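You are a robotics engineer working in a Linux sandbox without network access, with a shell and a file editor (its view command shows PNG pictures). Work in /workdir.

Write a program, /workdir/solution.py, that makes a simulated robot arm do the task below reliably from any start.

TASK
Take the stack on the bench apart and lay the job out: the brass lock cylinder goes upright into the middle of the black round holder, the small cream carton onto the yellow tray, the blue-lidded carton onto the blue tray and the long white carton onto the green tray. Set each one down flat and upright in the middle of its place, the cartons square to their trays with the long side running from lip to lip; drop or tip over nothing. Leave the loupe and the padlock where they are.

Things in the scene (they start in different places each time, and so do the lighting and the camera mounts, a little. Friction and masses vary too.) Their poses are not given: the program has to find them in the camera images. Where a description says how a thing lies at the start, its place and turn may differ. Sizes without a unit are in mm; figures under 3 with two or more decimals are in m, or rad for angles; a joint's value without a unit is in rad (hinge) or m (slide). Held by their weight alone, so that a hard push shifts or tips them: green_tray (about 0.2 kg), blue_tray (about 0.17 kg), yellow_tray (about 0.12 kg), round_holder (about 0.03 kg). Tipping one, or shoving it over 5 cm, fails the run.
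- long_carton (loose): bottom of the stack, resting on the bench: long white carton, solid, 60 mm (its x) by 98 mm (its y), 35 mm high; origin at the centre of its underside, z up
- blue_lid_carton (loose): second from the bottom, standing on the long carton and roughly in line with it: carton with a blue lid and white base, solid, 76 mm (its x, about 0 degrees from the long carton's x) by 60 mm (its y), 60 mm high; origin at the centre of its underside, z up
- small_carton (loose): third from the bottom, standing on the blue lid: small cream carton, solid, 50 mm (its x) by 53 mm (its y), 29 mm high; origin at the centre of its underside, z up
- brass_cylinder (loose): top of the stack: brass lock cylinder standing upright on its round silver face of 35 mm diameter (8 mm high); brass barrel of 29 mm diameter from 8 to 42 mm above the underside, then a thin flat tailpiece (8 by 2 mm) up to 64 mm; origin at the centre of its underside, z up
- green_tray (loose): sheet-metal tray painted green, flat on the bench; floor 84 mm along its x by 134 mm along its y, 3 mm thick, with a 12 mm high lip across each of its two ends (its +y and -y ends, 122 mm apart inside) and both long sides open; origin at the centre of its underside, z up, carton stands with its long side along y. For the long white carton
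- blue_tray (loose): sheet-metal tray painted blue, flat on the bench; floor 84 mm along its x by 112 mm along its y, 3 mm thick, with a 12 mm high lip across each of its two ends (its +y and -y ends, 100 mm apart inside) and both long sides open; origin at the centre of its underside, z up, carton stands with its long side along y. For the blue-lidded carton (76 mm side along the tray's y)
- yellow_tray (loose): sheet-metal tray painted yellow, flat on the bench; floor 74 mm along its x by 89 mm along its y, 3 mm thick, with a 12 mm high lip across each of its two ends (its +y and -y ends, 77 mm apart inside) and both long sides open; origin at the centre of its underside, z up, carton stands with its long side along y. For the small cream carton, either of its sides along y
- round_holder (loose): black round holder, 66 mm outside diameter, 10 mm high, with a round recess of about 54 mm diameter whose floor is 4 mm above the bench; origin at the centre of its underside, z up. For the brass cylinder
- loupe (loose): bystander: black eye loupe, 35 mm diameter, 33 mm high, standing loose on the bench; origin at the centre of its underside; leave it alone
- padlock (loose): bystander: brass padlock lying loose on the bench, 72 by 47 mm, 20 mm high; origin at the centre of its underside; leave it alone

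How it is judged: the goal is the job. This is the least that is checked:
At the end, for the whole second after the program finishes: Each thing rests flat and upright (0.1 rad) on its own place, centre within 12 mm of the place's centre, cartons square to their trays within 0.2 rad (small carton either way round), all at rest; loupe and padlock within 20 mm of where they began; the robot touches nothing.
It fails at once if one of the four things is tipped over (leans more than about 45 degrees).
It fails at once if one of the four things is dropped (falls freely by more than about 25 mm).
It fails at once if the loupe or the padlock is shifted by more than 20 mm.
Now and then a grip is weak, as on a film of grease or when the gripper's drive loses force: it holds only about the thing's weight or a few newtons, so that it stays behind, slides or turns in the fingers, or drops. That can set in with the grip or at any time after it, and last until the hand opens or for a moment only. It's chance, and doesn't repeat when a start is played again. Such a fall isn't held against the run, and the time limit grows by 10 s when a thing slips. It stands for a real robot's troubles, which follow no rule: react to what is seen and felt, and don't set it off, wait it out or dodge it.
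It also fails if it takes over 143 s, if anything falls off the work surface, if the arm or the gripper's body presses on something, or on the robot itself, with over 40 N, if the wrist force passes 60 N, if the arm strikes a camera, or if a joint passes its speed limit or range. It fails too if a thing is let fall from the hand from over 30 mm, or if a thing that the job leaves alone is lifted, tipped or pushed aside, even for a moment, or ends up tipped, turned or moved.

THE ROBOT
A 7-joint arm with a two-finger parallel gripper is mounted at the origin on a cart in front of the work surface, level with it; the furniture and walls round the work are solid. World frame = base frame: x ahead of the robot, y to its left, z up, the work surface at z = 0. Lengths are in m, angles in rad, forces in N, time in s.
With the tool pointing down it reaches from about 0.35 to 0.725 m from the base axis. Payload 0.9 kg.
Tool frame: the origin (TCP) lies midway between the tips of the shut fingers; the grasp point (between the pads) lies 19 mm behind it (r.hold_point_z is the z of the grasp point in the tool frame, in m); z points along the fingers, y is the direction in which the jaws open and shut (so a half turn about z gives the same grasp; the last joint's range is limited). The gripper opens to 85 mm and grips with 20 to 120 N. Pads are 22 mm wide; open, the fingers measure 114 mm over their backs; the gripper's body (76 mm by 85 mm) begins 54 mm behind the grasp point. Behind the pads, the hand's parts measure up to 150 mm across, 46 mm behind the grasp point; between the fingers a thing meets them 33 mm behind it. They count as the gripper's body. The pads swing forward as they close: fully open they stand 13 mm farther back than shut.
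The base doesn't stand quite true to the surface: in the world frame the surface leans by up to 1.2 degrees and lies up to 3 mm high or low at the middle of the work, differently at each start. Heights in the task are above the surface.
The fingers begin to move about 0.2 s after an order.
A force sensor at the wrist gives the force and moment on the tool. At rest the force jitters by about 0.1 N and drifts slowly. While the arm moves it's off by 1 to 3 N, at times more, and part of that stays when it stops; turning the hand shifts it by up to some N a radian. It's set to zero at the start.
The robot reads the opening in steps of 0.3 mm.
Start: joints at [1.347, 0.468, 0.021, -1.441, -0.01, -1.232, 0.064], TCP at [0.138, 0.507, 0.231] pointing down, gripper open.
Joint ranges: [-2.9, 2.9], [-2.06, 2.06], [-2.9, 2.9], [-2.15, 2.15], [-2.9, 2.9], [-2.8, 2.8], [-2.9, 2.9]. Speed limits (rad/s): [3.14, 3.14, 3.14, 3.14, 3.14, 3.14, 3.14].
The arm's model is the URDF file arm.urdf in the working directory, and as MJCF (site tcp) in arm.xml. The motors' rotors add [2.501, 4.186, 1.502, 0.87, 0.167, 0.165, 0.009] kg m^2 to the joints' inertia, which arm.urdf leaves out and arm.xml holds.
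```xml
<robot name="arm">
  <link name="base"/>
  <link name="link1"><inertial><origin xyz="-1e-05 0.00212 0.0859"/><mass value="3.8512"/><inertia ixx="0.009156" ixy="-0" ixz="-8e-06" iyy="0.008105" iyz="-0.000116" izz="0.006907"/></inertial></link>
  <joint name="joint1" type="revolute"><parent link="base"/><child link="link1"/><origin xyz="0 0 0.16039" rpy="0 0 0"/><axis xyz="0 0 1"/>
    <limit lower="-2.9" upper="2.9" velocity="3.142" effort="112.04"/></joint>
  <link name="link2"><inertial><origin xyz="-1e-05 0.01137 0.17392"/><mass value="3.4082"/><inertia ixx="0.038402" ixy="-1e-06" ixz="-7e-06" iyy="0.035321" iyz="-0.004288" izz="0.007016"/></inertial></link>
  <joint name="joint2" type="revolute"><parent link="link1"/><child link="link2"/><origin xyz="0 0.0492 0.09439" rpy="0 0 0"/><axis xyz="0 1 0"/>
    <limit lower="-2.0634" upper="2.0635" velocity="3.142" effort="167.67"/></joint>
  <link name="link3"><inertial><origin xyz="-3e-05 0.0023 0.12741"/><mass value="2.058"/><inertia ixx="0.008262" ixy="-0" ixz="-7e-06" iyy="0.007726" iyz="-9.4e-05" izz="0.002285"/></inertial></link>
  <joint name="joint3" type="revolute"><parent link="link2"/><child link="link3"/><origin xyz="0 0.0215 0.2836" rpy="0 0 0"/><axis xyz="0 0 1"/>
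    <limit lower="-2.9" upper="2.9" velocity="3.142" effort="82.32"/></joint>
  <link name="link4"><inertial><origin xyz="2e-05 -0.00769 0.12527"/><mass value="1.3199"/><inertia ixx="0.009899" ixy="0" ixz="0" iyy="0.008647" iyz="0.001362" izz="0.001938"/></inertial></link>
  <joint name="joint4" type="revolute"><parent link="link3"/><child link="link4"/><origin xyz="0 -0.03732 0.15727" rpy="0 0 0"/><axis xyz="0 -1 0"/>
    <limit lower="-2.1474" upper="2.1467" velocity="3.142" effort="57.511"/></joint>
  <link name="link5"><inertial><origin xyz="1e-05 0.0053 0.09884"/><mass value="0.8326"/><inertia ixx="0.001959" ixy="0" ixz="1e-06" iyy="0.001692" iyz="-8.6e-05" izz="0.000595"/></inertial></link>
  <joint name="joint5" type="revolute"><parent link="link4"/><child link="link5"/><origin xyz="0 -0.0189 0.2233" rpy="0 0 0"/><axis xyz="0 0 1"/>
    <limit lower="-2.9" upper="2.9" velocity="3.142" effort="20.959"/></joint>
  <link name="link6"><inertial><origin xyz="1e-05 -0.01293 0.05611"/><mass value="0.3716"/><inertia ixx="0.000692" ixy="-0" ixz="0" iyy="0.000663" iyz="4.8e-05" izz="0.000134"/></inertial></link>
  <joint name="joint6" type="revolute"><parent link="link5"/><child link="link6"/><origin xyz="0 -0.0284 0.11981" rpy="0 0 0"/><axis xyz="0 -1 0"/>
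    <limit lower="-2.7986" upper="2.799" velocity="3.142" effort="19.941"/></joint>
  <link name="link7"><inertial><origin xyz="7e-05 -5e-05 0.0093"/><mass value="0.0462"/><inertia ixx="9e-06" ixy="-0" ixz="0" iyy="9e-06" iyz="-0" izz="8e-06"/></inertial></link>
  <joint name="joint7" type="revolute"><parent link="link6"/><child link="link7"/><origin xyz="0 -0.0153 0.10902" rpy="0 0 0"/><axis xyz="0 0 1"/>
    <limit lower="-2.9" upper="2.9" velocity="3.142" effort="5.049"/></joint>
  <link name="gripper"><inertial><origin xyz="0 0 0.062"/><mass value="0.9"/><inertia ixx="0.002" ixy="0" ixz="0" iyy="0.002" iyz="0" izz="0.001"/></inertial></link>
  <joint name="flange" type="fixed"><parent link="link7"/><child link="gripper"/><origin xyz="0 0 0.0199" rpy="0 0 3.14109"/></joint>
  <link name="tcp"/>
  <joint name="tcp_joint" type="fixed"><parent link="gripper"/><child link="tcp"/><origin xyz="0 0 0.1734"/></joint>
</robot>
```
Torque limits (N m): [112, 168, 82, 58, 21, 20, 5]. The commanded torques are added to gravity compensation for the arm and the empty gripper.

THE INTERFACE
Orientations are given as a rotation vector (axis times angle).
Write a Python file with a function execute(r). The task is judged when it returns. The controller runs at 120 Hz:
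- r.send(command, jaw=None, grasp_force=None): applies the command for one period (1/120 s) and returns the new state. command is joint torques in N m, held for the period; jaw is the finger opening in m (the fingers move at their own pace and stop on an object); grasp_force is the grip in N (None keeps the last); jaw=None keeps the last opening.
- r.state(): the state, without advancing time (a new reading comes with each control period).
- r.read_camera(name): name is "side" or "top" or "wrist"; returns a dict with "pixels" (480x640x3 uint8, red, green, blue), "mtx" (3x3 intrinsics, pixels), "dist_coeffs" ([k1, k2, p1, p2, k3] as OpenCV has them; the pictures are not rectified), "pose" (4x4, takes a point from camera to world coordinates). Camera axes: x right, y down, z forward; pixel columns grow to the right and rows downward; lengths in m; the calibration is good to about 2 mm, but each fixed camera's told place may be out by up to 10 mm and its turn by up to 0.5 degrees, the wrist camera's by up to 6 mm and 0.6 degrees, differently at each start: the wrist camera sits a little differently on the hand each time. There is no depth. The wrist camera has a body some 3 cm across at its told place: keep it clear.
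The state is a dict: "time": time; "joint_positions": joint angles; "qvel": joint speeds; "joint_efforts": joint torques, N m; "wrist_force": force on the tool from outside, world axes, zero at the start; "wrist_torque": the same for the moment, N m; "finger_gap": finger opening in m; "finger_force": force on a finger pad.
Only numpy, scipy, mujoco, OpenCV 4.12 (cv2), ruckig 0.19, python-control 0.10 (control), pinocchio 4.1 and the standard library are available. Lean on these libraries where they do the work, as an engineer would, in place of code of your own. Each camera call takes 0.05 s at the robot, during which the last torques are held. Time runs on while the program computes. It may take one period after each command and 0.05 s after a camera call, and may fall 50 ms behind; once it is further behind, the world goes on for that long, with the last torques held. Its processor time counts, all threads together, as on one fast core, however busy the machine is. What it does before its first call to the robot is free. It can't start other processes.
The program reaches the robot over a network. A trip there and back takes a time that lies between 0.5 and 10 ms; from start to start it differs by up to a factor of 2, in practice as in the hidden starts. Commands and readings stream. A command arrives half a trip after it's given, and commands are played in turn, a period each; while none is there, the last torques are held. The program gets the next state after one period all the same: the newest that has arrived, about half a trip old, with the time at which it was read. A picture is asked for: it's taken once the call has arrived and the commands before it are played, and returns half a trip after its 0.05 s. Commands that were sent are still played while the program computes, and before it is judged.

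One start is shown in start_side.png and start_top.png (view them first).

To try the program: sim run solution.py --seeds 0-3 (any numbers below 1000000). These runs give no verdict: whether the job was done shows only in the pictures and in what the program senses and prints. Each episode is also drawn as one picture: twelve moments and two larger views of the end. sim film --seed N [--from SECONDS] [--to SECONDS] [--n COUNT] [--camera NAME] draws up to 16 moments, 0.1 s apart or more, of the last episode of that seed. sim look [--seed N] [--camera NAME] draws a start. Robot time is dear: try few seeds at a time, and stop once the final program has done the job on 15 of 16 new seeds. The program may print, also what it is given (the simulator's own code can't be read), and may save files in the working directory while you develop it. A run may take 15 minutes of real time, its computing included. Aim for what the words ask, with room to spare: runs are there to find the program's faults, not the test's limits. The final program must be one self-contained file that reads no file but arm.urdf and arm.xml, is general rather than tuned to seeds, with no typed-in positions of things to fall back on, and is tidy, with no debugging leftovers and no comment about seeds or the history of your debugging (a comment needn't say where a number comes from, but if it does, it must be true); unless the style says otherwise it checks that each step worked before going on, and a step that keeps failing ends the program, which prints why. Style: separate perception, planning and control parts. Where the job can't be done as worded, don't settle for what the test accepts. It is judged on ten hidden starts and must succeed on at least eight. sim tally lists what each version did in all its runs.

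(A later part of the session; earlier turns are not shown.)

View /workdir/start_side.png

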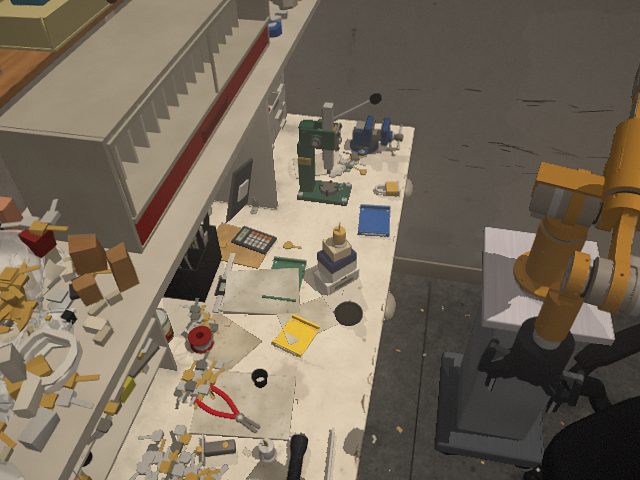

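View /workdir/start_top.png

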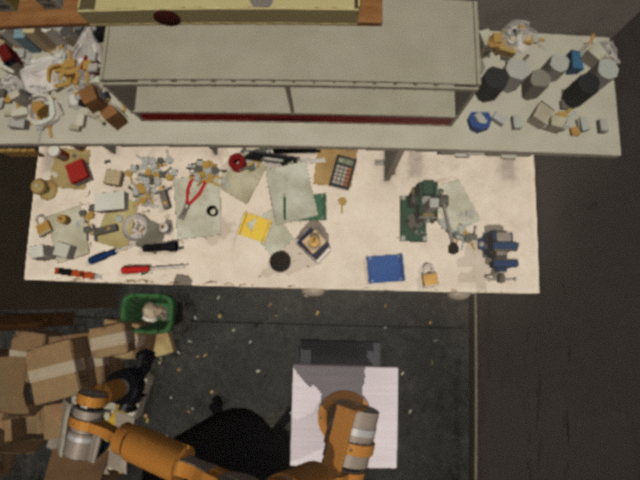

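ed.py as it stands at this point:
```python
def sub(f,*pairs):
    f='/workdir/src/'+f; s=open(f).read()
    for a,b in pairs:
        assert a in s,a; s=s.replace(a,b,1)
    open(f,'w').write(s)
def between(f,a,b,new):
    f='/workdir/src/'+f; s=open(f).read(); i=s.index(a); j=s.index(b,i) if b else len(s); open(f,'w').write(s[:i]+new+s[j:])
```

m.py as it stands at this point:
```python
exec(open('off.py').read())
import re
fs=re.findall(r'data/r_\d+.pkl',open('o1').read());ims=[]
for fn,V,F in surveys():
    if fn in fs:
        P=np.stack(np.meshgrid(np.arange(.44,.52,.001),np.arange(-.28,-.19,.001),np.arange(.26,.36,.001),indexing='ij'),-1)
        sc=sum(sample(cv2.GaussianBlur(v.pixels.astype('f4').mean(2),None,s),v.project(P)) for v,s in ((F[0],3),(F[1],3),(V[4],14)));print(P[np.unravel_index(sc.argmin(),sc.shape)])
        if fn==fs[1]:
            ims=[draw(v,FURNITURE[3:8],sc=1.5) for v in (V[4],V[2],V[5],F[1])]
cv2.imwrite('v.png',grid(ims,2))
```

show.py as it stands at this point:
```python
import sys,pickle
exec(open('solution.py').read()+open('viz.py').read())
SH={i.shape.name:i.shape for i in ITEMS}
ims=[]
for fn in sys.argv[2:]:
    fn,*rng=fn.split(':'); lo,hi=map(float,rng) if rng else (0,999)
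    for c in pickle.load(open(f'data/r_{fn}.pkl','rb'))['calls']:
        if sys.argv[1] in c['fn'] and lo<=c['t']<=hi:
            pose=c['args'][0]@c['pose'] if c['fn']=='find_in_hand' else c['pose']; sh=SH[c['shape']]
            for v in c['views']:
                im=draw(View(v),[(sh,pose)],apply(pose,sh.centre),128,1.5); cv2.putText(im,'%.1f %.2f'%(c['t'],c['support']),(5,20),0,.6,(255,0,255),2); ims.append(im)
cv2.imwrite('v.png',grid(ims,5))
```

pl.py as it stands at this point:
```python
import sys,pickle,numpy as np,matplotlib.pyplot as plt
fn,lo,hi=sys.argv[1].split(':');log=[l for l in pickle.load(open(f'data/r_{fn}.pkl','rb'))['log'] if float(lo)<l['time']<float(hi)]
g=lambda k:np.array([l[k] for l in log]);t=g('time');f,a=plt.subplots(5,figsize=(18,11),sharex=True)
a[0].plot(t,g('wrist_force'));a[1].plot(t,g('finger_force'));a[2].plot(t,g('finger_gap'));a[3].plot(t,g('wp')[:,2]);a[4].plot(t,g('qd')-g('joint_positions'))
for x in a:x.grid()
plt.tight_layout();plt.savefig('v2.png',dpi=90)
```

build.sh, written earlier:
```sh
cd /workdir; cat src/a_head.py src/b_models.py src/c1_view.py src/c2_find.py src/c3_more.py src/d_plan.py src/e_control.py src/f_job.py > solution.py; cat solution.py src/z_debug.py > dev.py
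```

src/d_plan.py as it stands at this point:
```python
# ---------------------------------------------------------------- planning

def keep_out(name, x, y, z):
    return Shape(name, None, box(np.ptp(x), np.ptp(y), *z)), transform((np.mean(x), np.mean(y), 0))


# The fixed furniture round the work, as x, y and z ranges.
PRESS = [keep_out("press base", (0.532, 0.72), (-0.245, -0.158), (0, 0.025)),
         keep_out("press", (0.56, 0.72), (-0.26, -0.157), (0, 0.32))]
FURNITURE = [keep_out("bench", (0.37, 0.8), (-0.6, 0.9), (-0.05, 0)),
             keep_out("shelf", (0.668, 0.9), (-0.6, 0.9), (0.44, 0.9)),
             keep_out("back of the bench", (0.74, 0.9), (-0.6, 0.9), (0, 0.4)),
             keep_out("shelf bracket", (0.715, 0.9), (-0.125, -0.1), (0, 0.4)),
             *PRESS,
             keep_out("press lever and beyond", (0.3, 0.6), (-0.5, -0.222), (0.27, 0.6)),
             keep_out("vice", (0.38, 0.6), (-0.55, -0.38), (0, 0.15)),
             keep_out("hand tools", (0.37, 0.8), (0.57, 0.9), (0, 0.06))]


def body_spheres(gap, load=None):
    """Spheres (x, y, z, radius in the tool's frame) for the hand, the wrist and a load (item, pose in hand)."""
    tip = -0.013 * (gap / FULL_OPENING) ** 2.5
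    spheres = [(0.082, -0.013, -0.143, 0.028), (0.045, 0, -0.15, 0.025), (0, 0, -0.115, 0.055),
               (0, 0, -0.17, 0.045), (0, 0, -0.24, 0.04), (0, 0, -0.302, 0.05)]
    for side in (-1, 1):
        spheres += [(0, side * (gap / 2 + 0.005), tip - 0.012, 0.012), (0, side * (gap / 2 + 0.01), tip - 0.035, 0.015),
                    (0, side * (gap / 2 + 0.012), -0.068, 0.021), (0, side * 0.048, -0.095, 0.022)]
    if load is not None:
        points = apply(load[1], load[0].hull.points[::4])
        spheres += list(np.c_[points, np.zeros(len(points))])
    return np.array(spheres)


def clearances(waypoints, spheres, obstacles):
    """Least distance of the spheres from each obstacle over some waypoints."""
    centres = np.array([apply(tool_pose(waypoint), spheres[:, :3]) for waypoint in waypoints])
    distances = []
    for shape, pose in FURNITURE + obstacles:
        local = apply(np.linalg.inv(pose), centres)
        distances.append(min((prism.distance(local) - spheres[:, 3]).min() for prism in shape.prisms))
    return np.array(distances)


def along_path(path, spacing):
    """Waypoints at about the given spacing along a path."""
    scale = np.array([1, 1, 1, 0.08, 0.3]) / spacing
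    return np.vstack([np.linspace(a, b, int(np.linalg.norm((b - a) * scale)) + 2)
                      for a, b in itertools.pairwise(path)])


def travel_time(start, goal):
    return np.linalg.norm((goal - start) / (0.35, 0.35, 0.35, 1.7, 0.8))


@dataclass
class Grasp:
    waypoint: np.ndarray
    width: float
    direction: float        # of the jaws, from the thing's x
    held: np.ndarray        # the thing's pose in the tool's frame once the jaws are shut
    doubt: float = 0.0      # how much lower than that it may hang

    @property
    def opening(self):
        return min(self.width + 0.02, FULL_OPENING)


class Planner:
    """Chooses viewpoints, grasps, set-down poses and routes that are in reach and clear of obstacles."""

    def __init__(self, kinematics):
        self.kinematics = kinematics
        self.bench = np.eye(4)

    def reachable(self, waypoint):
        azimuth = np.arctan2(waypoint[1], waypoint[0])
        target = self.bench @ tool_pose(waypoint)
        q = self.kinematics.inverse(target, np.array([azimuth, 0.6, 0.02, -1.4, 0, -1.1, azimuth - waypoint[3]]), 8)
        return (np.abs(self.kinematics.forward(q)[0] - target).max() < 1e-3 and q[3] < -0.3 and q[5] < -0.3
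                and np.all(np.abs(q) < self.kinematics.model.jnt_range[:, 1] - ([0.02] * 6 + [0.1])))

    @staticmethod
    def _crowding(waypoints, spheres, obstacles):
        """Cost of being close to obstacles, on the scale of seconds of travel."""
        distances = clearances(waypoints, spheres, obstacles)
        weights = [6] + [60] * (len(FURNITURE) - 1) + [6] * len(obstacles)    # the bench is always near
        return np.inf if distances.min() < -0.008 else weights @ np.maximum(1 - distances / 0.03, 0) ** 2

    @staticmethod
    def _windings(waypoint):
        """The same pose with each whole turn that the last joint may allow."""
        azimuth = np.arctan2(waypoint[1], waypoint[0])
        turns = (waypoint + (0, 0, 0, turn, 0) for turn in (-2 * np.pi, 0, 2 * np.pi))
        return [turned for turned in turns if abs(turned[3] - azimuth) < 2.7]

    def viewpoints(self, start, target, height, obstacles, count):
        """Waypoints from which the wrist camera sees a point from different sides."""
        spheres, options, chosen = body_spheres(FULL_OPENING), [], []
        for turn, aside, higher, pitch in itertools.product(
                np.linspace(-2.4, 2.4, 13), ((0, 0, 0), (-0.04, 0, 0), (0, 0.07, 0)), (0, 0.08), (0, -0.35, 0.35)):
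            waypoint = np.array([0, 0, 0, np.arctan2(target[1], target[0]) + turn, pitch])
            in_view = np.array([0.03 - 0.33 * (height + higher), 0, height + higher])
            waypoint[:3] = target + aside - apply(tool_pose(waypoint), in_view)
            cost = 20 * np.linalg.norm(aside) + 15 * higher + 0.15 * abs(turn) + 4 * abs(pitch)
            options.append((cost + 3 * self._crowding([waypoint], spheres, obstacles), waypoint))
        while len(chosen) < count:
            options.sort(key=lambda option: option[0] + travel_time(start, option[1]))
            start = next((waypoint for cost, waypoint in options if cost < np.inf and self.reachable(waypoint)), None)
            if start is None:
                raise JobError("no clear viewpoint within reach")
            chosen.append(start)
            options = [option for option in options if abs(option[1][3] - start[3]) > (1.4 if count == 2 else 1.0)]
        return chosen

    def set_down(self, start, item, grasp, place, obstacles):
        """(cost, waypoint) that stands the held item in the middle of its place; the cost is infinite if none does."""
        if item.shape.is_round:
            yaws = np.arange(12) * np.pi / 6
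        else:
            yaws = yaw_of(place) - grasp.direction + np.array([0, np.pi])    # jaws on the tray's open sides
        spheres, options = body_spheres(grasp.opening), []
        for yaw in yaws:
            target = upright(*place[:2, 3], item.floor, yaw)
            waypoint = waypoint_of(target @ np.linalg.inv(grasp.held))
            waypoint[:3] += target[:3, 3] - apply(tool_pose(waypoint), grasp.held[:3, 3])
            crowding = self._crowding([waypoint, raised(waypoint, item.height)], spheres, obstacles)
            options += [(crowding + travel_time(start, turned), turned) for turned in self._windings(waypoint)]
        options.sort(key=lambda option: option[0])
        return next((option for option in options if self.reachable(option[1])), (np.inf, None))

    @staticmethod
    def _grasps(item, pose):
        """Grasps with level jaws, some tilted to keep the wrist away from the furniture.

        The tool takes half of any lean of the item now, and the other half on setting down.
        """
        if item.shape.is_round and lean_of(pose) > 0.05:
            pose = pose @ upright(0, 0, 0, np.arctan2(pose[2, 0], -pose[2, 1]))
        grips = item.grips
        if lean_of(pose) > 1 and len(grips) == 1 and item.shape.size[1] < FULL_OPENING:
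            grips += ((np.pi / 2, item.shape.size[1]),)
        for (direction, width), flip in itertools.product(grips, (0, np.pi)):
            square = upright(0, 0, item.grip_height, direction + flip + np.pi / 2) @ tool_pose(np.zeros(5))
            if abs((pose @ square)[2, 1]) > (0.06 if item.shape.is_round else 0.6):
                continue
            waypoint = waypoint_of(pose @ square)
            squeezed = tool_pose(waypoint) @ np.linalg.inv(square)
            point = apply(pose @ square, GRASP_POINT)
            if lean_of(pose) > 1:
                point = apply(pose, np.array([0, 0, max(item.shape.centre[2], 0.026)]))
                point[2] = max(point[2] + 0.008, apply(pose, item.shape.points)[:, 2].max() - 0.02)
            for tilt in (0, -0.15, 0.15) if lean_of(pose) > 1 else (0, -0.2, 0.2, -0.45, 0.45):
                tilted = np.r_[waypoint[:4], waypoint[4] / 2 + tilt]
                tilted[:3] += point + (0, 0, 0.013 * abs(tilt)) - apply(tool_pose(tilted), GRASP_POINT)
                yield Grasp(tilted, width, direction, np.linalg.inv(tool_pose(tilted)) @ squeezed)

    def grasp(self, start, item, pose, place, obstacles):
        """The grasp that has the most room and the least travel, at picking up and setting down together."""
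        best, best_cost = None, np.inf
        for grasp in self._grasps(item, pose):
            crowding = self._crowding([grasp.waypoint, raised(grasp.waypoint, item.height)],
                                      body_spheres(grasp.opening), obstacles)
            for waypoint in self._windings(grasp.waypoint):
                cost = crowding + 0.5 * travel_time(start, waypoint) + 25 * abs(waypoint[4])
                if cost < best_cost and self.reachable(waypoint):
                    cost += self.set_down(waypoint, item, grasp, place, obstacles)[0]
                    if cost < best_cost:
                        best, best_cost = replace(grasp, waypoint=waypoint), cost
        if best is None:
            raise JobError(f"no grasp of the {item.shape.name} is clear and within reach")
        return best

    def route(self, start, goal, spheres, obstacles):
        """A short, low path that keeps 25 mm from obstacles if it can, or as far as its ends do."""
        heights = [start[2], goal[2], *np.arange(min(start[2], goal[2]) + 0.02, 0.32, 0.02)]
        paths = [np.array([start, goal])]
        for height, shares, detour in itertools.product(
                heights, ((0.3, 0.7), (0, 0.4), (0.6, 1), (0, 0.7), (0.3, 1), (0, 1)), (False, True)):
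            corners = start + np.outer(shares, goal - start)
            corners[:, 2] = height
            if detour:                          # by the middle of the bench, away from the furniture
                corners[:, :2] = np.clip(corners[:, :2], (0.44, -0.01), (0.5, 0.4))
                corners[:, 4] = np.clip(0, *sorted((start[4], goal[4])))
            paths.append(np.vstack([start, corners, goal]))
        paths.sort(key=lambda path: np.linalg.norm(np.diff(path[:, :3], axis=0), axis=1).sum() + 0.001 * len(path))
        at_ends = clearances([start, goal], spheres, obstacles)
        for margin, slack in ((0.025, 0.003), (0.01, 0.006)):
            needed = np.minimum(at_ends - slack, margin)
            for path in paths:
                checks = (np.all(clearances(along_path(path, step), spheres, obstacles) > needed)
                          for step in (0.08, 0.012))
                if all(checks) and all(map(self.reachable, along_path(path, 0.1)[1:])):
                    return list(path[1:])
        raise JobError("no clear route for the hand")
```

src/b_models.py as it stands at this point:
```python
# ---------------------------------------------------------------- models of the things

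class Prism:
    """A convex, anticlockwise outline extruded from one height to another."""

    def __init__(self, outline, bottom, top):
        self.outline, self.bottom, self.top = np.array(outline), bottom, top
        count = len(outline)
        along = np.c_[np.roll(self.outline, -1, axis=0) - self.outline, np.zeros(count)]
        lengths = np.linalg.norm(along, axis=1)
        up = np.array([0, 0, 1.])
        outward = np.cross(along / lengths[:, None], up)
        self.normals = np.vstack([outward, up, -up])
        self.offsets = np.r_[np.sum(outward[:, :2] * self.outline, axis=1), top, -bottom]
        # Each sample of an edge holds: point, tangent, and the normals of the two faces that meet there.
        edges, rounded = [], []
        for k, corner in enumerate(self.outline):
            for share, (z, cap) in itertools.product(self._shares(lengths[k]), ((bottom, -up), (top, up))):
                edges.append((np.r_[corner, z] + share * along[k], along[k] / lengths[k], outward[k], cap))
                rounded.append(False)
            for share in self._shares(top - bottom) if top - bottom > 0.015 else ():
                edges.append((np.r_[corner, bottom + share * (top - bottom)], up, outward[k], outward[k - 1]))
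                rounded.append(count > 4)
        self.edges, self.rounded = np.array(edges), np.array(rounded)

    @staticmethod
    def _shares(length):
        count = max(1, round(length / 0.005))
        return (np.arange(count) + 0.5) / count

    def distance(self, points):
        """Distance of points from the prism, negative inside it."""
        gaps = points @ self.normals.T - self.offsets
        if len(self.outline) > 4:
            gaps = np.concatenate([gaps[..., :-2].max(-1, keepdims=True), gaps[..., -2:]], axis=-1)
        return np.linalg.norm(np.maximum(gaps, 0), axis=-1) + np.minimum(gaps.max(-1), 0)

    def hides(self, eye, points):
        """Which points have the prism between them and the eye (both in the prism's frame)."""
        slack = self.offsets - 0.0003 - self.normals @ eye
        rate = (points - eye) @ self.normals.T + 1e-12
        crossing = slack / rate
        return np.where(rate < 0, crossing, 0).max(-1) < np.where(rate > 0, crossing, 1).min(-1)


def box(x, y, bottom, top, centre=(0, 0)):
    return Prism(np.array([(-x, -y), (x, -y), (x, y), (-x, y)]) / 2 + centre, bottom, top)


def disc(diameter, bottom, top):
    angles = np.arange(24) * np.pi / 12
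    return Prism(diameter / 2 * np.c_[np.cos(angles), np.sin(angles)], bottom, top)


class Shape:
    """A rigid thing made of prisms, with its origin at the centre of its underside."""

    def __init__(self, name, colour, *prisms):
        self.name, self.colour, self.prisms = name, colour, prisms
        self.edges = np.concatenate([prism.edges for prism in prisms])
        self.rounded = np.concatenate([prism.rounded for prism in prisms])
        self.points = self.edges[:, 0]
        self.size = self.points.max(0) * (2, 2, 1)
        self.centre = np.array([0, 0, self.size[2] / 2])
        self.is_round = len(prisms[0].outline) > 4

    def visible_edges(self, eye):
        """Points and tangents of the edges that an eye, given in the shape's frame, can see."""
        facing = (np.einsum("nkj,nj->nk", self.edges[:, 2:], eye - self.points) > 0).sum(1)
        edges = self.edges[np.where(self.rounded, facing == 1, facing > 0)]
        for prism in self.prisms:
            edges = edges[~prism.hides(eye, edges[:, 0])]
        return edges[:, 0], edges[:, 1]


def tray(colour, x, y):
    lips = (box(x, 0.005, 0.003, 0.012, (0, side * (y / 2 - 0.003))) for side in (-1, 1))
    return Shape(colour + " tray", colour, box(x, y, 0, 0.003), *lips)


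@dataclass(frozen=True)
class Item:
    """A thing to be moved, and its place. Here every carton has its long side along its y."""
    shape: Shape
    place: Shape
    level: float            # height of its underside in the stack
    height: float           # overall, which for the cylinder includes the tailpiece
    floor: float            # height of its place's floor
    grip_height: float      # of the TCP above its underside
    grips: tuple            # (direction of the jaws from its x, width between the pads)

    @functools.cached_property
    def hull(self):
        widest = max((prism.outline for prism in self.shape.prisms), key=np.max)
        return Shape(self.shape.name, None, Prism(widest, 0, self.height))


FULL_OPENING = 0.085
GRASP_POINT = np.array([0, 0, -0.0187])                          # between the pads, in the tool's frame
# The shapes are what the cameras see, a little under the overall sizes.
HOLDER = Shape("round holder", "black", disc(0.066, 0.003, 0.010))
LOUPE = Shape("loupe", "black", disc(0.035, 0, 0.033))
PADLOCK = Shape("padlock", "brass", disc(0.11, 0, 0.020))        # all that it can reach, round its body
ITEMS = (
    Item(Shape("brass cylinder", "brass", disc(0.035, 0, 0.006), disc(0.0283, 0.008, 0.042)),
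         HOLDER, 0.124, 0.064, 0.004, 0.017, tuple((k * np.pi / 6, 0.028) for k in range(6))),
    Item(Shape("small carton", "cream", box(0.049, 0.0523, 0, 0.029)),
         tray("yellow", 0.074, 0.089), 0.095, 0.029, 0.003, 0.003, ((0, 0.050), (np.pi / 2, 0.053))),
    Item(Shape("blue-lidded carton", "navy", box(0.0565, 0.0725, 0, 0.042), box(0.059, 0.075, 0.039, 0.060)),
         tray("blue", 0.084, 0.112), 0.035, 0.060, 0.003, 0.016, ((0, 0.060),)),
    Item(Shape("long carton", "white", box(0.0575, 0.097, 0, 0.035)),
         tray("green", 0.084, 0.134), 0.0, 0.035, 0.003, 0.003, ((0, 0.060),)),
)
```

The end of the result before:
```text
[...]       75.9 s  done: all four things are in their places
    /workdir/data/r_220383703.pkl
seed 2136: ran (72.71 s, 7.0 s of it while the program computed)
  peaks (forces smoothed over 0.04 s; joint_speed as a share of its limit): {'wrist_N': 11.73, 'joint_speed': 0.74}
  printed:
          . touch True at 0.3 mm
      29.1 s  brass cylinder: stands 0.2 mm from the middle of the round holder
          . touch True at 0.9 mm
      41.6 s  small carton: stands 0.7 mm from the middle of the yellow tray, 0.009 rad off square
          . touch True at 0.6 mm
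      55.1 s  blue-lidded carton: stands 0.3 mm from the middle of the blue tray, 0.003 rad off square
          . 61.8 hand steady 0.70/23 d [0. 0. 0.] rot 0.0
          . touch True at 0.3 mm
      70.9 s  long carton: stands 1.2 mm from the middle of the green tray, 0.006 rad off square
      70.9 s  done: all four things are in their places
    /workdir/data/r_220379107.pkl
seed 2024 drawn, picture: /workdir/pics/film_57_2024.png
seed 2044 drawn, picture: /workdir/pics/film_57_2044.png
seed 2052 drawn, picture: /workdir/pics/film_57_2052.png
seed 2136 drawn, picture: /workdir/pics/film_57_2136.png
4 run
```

```bash
cd /workdir; python - <<'E'
from ed import *
sub('d_plan.py',('keep_out("press", (0.56, 0.72), (-0.26, -0.157), (0, 0.32))','''keep_out("press column and ram", (0.575, 0.69), (-0.23, -0.173), (0, 0.32)),
         keep_out("press head", (0.565, 0.69), (-0.26, -0.16), (0.17, 0.26))'''),('(0.532, 0.72)','(0.532, 0.69)'))
E
sh build.sh; cat > m.py <<'E'
exec(open('off.py').read())
c=pickle.load(open('data/r_220357906.pkl','rb'))['calls'][-1];c['poses'][c['shape']]=c['pose']
for it in ITEMS[2:]:
  p=c['poses'][it.shape.name];print(p[:3,3],yaw_of(p))
  for g in Planner._grasps(it,p):
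    cl=clearances([g.waypoint,raised(g.waypoint,it.height)],body_spheres(g.opening),[]);print(g.waypoint[3:],(cl[1:8]*1e3).round())
for fn,V,F in surveys():
    if '220357906' in fn: cv2.imwrite('v.png',np.hstack([draw(V[4],PRESS,sc=2)[:720,:720],draw(F[1],PRESS,np.array([.6,-.2,.16]),72,5)]))
E
python m.py
```

View /workdir/v.png

```text
[ 0.576 -0.094  0.033] 1.4726382594957608
[3.043 0.   ] [ 46. 109.  84.  39.   7.  -7.  78.]
[ 3.043 -0.2  ] [-2. 58. 33. 42.  5. -8. 77.]
[3.043 0.2  ] [101. 128. 103.  42.  11.  -5.  82.]
[ 3.043 -0.45 ] [  1.  -9. -34.  44.   4.  -9.  80.]
[3.043 0.45 ] [170. 149. 126.  44.  18.   2.  85.]
[-0.098  0.   ] [46. 53. 29. 39.  7. -7. 78.]
[-0.098 -0.2  ] [101.  79.  55.  42.  11.  -5.  82.]
[-0.098  0.2  ] [-2. 30.  6. 42.  5. -8. 77.]
[-0.098 -0.45 ] [146. 115.  91.  44.  18.   2.  85.]
[-0.098  0.45 ] [  1.  -9. -34.  44.   4.  -9.  80.]
[ 0.577 -0.091  0.   ] 1.5079828105839919
[3.079 0.   ] [ 85. 108.  83.  10.   9.  16.  81.]
[ 3.079 -0.2  ] [59. 57. 32. 10.  9. 15. 82.]
[3.079 0.2  ] [129. 127. 102.  11.  12.  17.  85.]
[ 3.079 -0.45 ] [ 72. -10. -35.  11.   8.  15. 105.]
[3.079 0.45 ] [196. 150. 125.  11.  18.  25.  89.]
[-0.063  0.   ] [85. 52. 30. 10.  9. 16. 81.]
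[-0.063 -0.2  ] [129.  78.  56.  11.  12.  17.  85.]
[-0.063  0.2  ] [59. 29.  8. 10.  9. 15. 82.]
[-0.063 -0.45 ] [196. 114.  91.  11.  18.  25.  89.]
[-0.063  0.45 ] [ 72. -10. -35.  11.   8.  15. 105.]
```

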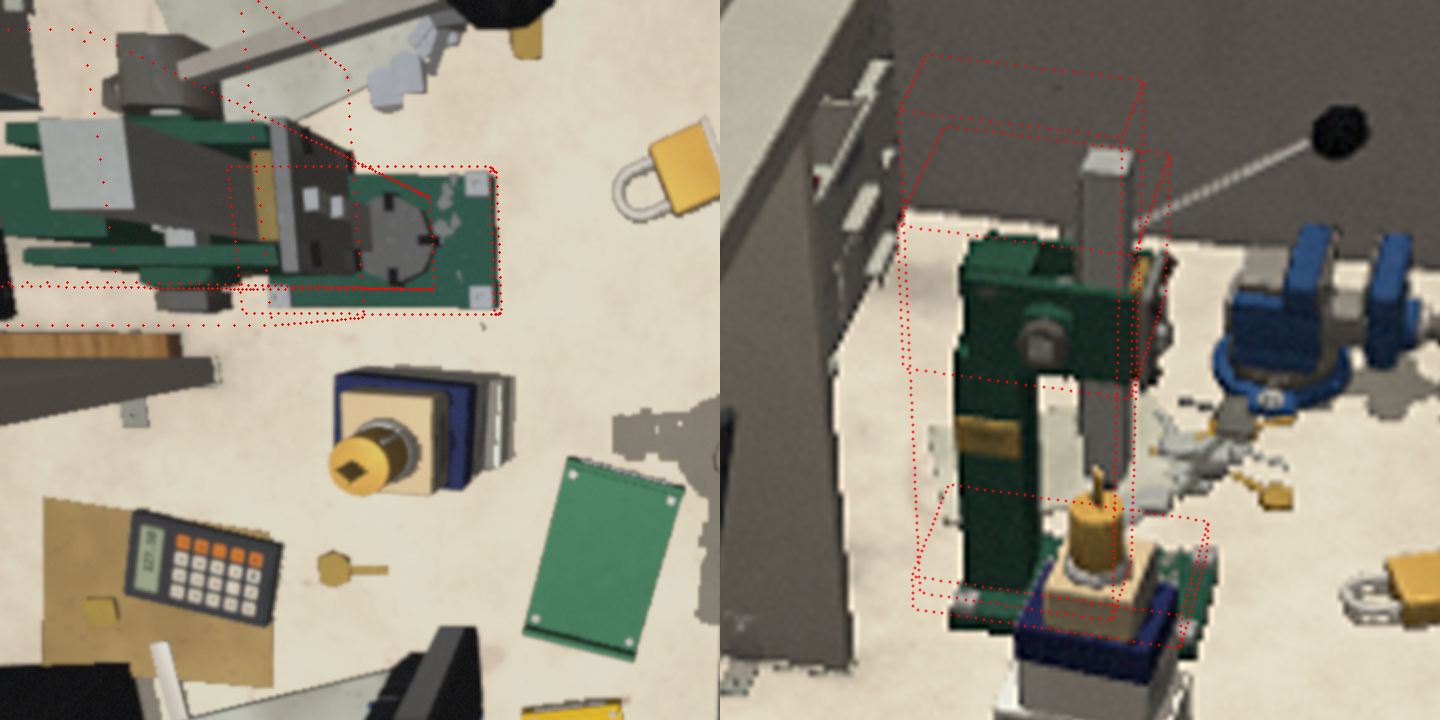

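```bash
cd /workdir; python - <<'E'
from ed import *
sub('d_plan.py',('(0.565, 0.69), (-0.26, -0.16), (0.17, 0.26))','''(0.557, 0.69), (-0.26, -0.171), (0.17, 0.26)),
         keep_out("press hub", (0.595, 0.64), (-0.18, -0.16), (0.19, 0.25))'''))
E
sh build.sh; sim run dev.py --seeds 2044,2089,2043
```

```text
seed 2044: ran (77.17 s, 7.31 s of it while the program computed)
  peaks (forces smoothed over 0.04 s; joint_speed as a share of its limit): {'wrist_N': 14.79, 'joint_speed': 0.69}
  printed:
          . touch True at 1.8 mm
      30.1 s  brass cylinder: stands 0.5 mm from the middle of the round holder
          . touch True at 1.0 mm
      44.5 s  small carton: stands 0.7 mm from the middle of the yellow tray, 0.010 rad off square
          . touch True at 0.3 mm
      59.8 s  blue-lidded carton: stands 0.2 mm from the middle of the blue tray, 0.006 rad off square
          . touch True at -0.9 mm
      75.3 s  long carton: stands 1.4 mm from the middle of the green tray, 0.004 rad off square
      75.3 s  done: all four things are in their places
    /workdir/data/r_220540423.pkl
seed 2089: ran (79.13 s, 8.03 s of it while the program computed)
  peaks (forces smoothed over 0.04 s; joint_speed as a share of its limit): {'wrist_N': 10.91, 'joint_speed': 0.74}
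  printed:
          . 22.5 hand steady 0.79/39 d [0. 0. 0.] rot 0.0
          . touch True at 0.3 mm
      29.2 s  brass cylinder: stands 0.3 mm from the middle of the round holder
          . 32.4 find_standing small carton sup 0.92 [638.9 138.2  89.9] lean 0.07 cpu 0.32
          . 38.1 hand steady 0.53/17 d [ 4.1  0.1 -3.3] rot 6.1
      38.1 s  small carton: has slipped about 8 mm in the fingers
          . 39.3 hand steady 0.72/39 d [0. 0. 0.] rot 0.0
          . touch True at 2.4 mm
      44.5 s  small carton: stands 2.0 mm from the middle of the yellow tray, 0.008 rad off square
          . 48.7 find_standing blue-lidded carton sup 0.70 [641.7 142.4  33.8] lean 0.00 cpu 0.41
          . 54.7 hand steady 0.17/12 d [ 9.4 -0.3  7.3] rot 10.4
      54.7 s  blue-lidded carton: has slipped about 15 mm in the fingers
          . touch True at -5.3 mm
          . 60.7 find_standing blue-lidded carton sup 0.75 [504.3 267.8   4.9] lean 0.00 cpu 0.44
      60.7 s  blue-lidded carton: stands 1.0 mm from the middle of the blue tray, 0.003 rad off square
          . touch True at 0.9 mm
      77.3 s  long carton: stands 0.8 mm from the middle of the green tray, 0.006 rad off square
      77.3 s  done: all four things are in their places
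    /workdir/data/r_220546569.pkl
seed 2043: ran (76.64 s, 7.18 s of it while the program computed)
  peaks (forces smoothed over 0.04 s; joint_speed as a share of its limit): {'wrist_N': 14.56, 'joint_speed': 0.66}
  printed:
          . touch True at 1.2 mm
      28.8 s  brass cylinder: stands 0.3 mm from the middle of the round holder
          . touch True at -0.3 mm
      43.8 s  small carton: stands 0.5 mm from the middle of the yellow tray, 0.002 rad off square
          . touch True at 0.4 mm
      59.4 s  blue-lidded carton: stands 1.1 mm from the middle of the blue tray, 0.002 rad off square
          . 69.5 hand steady 0.42/31 d [-0.4  0.7  2.2] rot 1.7
      69.5 s  long carton: has slipped about 4 mm in the fingers
          . touch True at 0.6 mm
      74.7 s  long carton: stands 1.0 mm from the middle of the green tray, 0.007 rad off square
      74.7 s  done: all four things are in their places
          ! weak at 67.23 z 0.022 [14.2 47.2 47.2 47.2 47.2 47.3 47.3 47.3 47.3 47.3 47.3 47.3 47.3 47.3]
    /workdir/data/r_220544645.pkl
seed 2043 drawn, picture: /workdir/pics/film_60_2043.png
seed 2044 drawn, picture: /workdir/pics/film_60_2044.png
seed 2089 drawn, picture: /workdir/pics/film_60_2089.png
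3 run
```

```bash
cd /workdir; python show.py '' 220546569:31:62; python pl.py 220546569:14:80
```

View /workdir/v.png

View /workdir/v2.png

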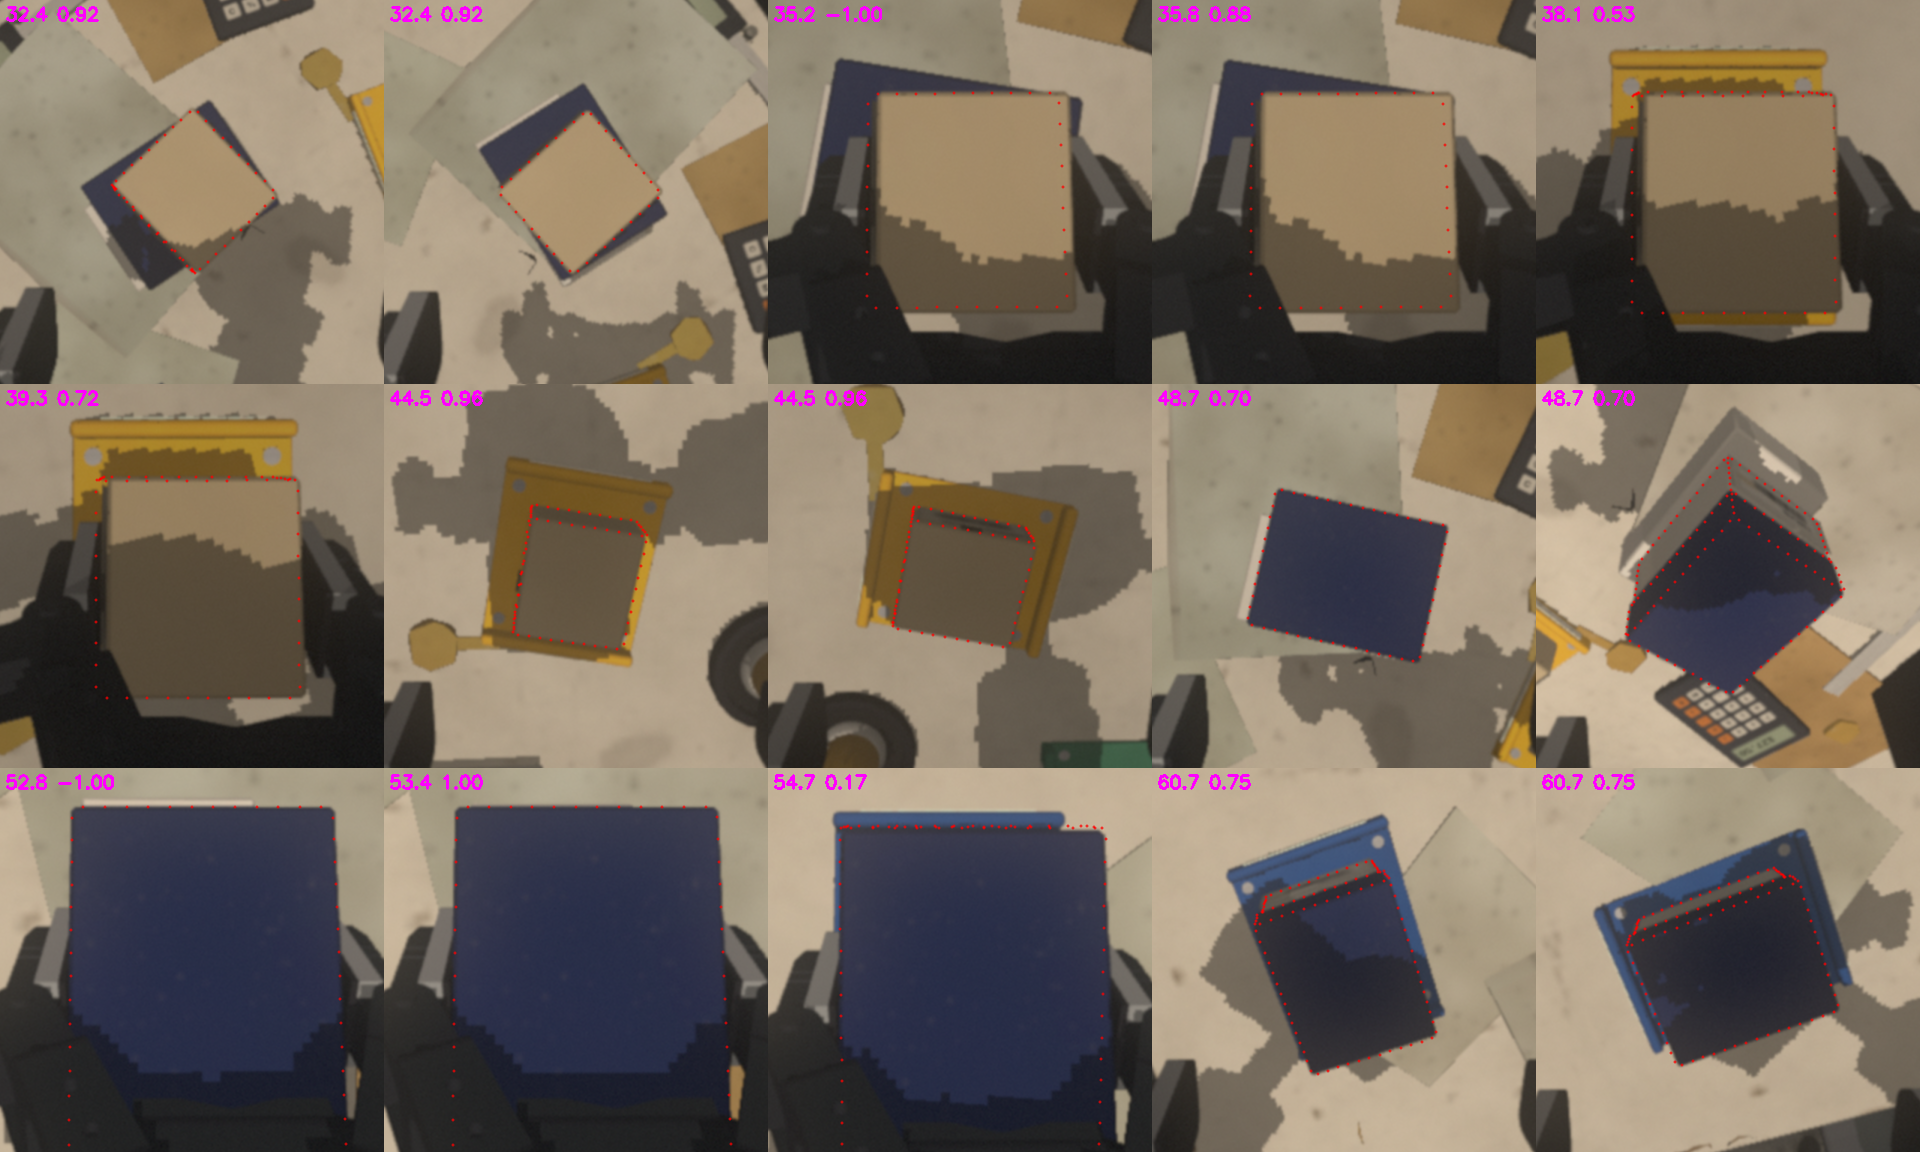

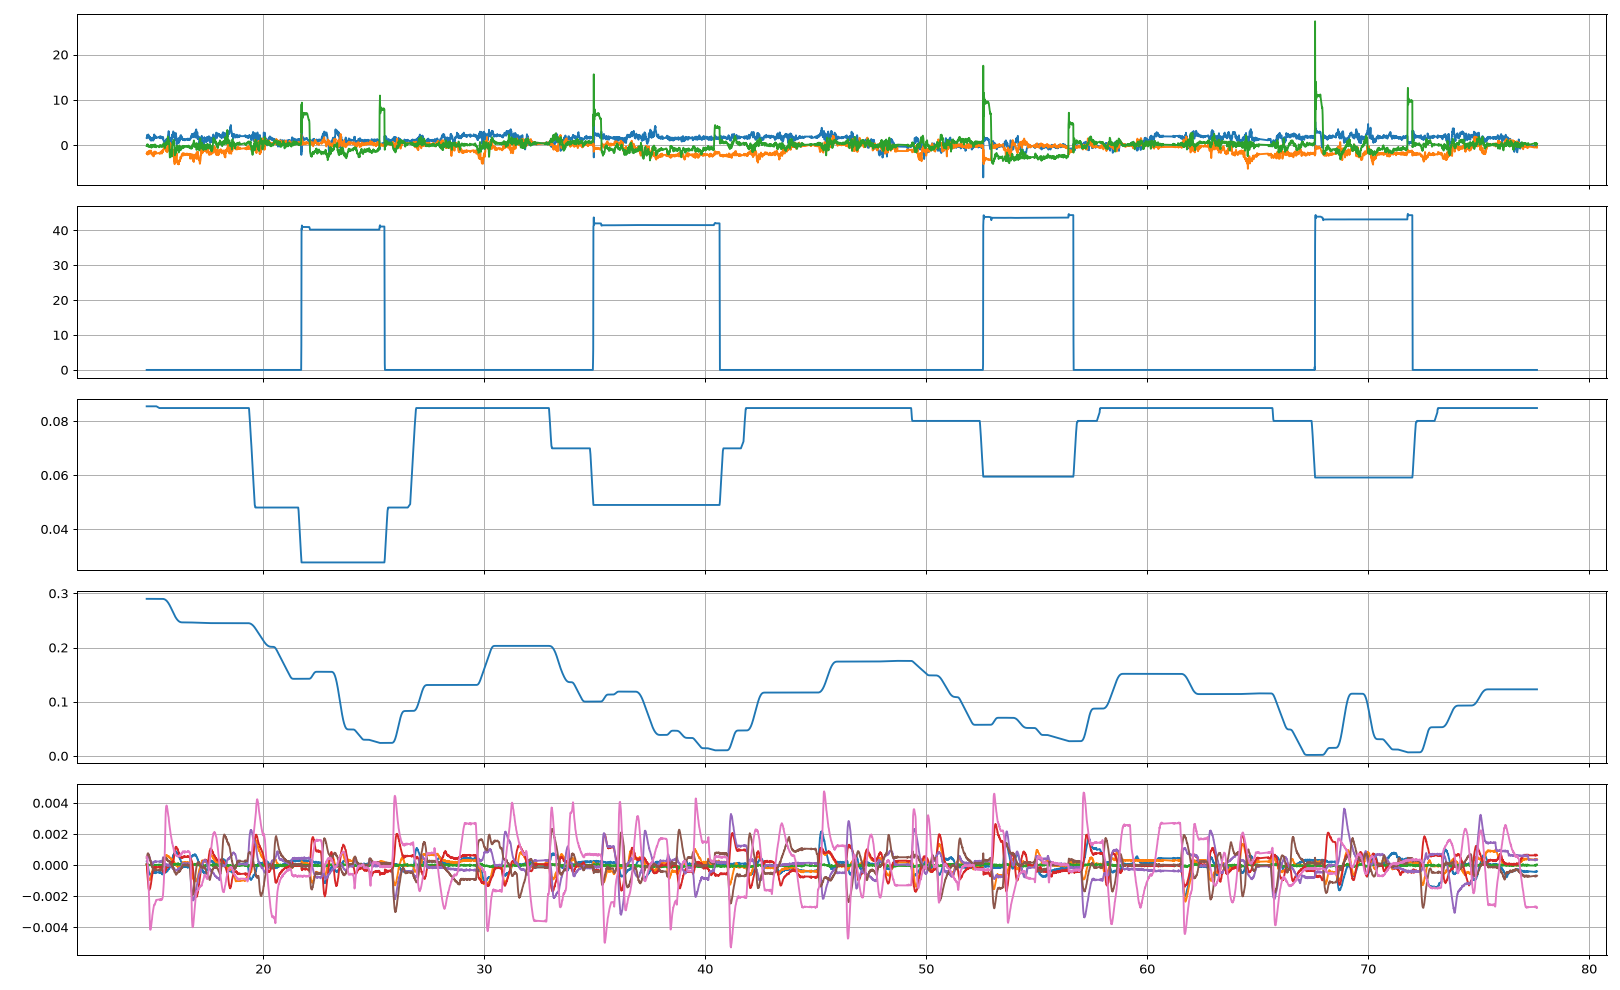

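```bash
cd /workdir; python - <<'E'
from ed import *
sub('b_models.py',('''can see."""
        facing = (np.einsum("nkj,nj->nk", self.edges[:, 2:], eye - self.points) > 0).sum(1)
        edges = self.edges[np.where(self.rounded, facing == 1, facing > 0)]
''','''can see.

        A face seen edge-on adds none, for they would all fall on the same line in the picture.
        """
        sight = eye - self.points
        facing = np.einsum("nkj,nj->nk", self.edges[:, 2:], sight / np.linalg.norm(sight, axis=1, keepdims=True))
        least = 0 if self.is_round else 0.08
        edges = self.edges[np.where(self.rounded, facing.prod(1) < 0, facing.max(1) > least)]
'''))
E
sh build.sh; cat > m.py <<'E'
exec(open('off.py').read())
import collections
if sys.argv[1]=='h':
  n=0
  for c in calls('hand'):
    sh=IT[c['shape']].shape
    if c['support']<0: W=HandWatch(c['V'][0],sh,c['held'],c['gap']);held=c['held'];continue
    st=W.steadiness(c['V'][0]);o=W.update(c['V'][0],held);n+=1
    f=lambda a,b:'None' if a is None else '%s %.0f'%(((a-b)[:3,3]*1e3).round(),lean_of(np.linalg.inv(b)@a)*57)
    if o is not held or not np.allclose(c['pose'],c['held']): print(c['f'],round(c['t']),c['shape'][:5],'%.2f'%st,'old',f(c['pose'],c['held']),'new',f(o,held))
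    if o is not None: held=o
  print(n)
else:
  S=collections.defaultdict(list)
  for c in calls():
    if not c['places']: continue
    it=IT[c['shape']];f=find_standing(c['V'],it.shape,*c['args'][:3],c['others']);S[c['shape']].append(f.support)
    if f.support<.76 or lean_of(f.pose)>.01 or np.linalg.norm((f.pose-c['pose'])[:3,3])>.003: print(c['f'],round(c['t']),c['shape'],'%.2f %.2f lean %.2f'%(c['support'],f.support,lean_of(f.pose)),f.pose[:3,3]*1e3,c['pose'][:3,3]*1e3)
  for k,v in S.items():print(k,len(v),np.percentile(v,[0,10,50]))
E
export OMP_NUM_THREADS=1; python m.py h >o1 2>&1 & python m.py s >o2 2>&1; wait; cat o1 o2
```

```text
216812348 38 small 0.16 old [-1. -0.  4.] 1 new [-1. -0.  4.] 1
216933828 20 brass 0.15 old [-10.   0.  -1.] 18 new None
217004044 19 brass 0.10 old [0. 0. 0.] 0 new None
217004044 29 brass 0.06 old [ 1. -0.  3.] 1 new [ 1. -0.  3.] 1
217004044 41 small 0.18 old [0. 0. 0.] 0 new None
217004044 64 blue- 0.20 old [-1. -0. 26.] 0 new [-0. -0. 25.] 0
217115415 20 brass 0.42 old [ 6. -0. 10.] 6 new [ 6. -0. 10.] 6
217174105 19 brass 0.20 old [0. 0. 0.] 0 new None
217174105 19 brass 0.07 old [0. 0. 0.] 0 new None
217174105 42 small 0.21 old [0. 0. 0.] 0 new None
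217174105 42 small 0.21 old [0. 0. 0.] 0 new None
217174105 66 blue- 0.04 old [0. 0. 0.] 0 new None
217174105 66 blue- 0.07 old [0. 0. 0.] 0 new None
217174105 67 blue- 0.07 old [0. 0. 0.] 0 new None
217174105 67 blue- 0.13 old [0. 0. 0.] 0 new None
217174105 68 blue- 0.13 old [0. 0. 0.] 0 new None
217207223 20 brass 0.12 old [-15.   1.   9.] 30 new [-15.   1.   9.] 30
217207223 43 small 0.09 old [0. 0. 0.] 0 new None
217207223 76 blue- 0.09 old [-3. -0. 26.] 2 new [-2.  0. 25.] 1
217207223 88 long  0.13 old [-2. -0. 14.] 3 new [-4.  2. 27.] 0
217207223 88 long  0.10 old [ 1. -0. 15.] 0 new [ 1.  1. 16.] 0
217230495 20 brass 0.27 old [13.  1. -9.] 17 new [-10.   0.  20.] 23
217230495 34 small 0.22 old [0. 0. 0.] 0 new None
217230495 34 small 0.15 old [0. 0. 0.] 0 new None
217230495 44 small 0.18 old [-5. -0. 18.] 2 new [-4. -0. 18.] 2
217230495 45 small 0.29 old [ 0. -1. 20.] 2 new [-0. -1. 21.] 2
217230495 69 blue- 0.11 old [0. 0. 0.] 0 new None
217230495 93 long  0.13 old [0. 0. 0.] 0 new None
217230495 93 long  0.26 old [-1. -1.  3.] 2 new [-1. -1.  3.] 2
217230495 95 long  0.08 old [ 3.  0. 14.] 6 new [-0. -1. 21.] 1
217230495 96 long  0.09 old [0. 0. 0.] 0 new None
217573133 19 brass 0.09 old None new None
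217590828 19 brass 0.19 old [12. -0. 22.] 17 new [12. -0. 22.] 17
217590828 33 small 0.15 old None new None
217604711 20 brass 0.31 old [ 1. -0.  1.] 2 new [ 1. -0.  1.] 2
217604711 43 small 0.19 old None new None
217670085 19 brass 0.16 old [0. 0. 0.] 0 new None
217742648 19 brass 0.26 old [-1.  0.  3.] 2 new [-1.  0.  3.] 2
217742648 20 brass 0.22 old [-19.  -0.  12.] 27 new None
217742648 43 small 0.12 old [0. 0. 0.] 0 new None
220544645 69 long  0.35 old [-0.  1.  2.] 2 new [-0.  1.  2.] 2
220546569 38 small 0.53 old [ 4.  0. -3.] 6 new [ 5.  0. -4.] 8
220546569 55 blue- 0.17 old [ 9. -0.  7.] 10 new [11. -1. 20.] 17
252
215387220 57 brass cylinder 0.44 0.95 lean 0.28 [615.142 271.142  12.049] [618.062 274.319  17.272]
215406980 74 long carton 0.72 0.87 lean 0.00 [605.055 106.245   4.512] [604.157 105.639   1.159]
216211341 66 long carton 0.76 0.94 lean 0.00 [492.192 205.93   -0.354] [491.163 203.778  -2.931]
216791733 29 small carton 0.76 0.71 lean 0.00 [504.546  44.534  95.667] [504.585  44.612  95.609]
216791733 57 long carton 0.69 0.70 lean 0.00 [507.778  40.594   0.579] [507.759  40.581   0.501]
217174105 61 blue-lidded carton 0.77 0.71 lean 0.00 [532.694 199.967  35.278] [532.418 199.725  34.172]
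217207223 47 small carton 0.64 0.64 lean 0.00 [579.559 280.483  26.643] [579.563 280.546  26.819]
217207223 54 small carton 0.56 0.55 lean 0.00 [582.304 271.978  24.715] [583.358 274.319  25.784]
217485563 39 brass cylinder 0.47 0.53 lean 0.30 [439.817 220.168  16.146] [438.241 215.393   9.384]
217742648 57 small carton 0.88 0.68 lean 0.20 [483.829 267.667   2.835] [488.65  267.324  10.626]
217742648 75 small carton 0.68 0.85 lean 0.28 [489.67  267.796  10.512] [489.293 273.364   3.648]
217742648 83 small carton 0.59 0.76 lean 0.24 [493.547 244.272   7.895] [495.131 238.846   3.662]
220546569 32 small carton 0.92 0.75 lean 0.00 [640.189 136.238  94.287] [638.921 138.205  89.866]
220546569 49 blue-lidded carton 0.70 0.70 lean 0.00 [641.733 142.376  33.803] [641.733 142.376  33.803]
220546569 61 blue-lidded carton 0.75 0.75 lean 0.00 [504.288 267.776   4.901] [504.288 267.776   4.901]
brass cylinder 73 [0.526 0.855 0.912]
small carton 59 [0.548 0.784 0.879]
blue-lidded carton 46 [0.704 0.794 0.886]
long carton 43 [0.705 0.874 0.947]
```

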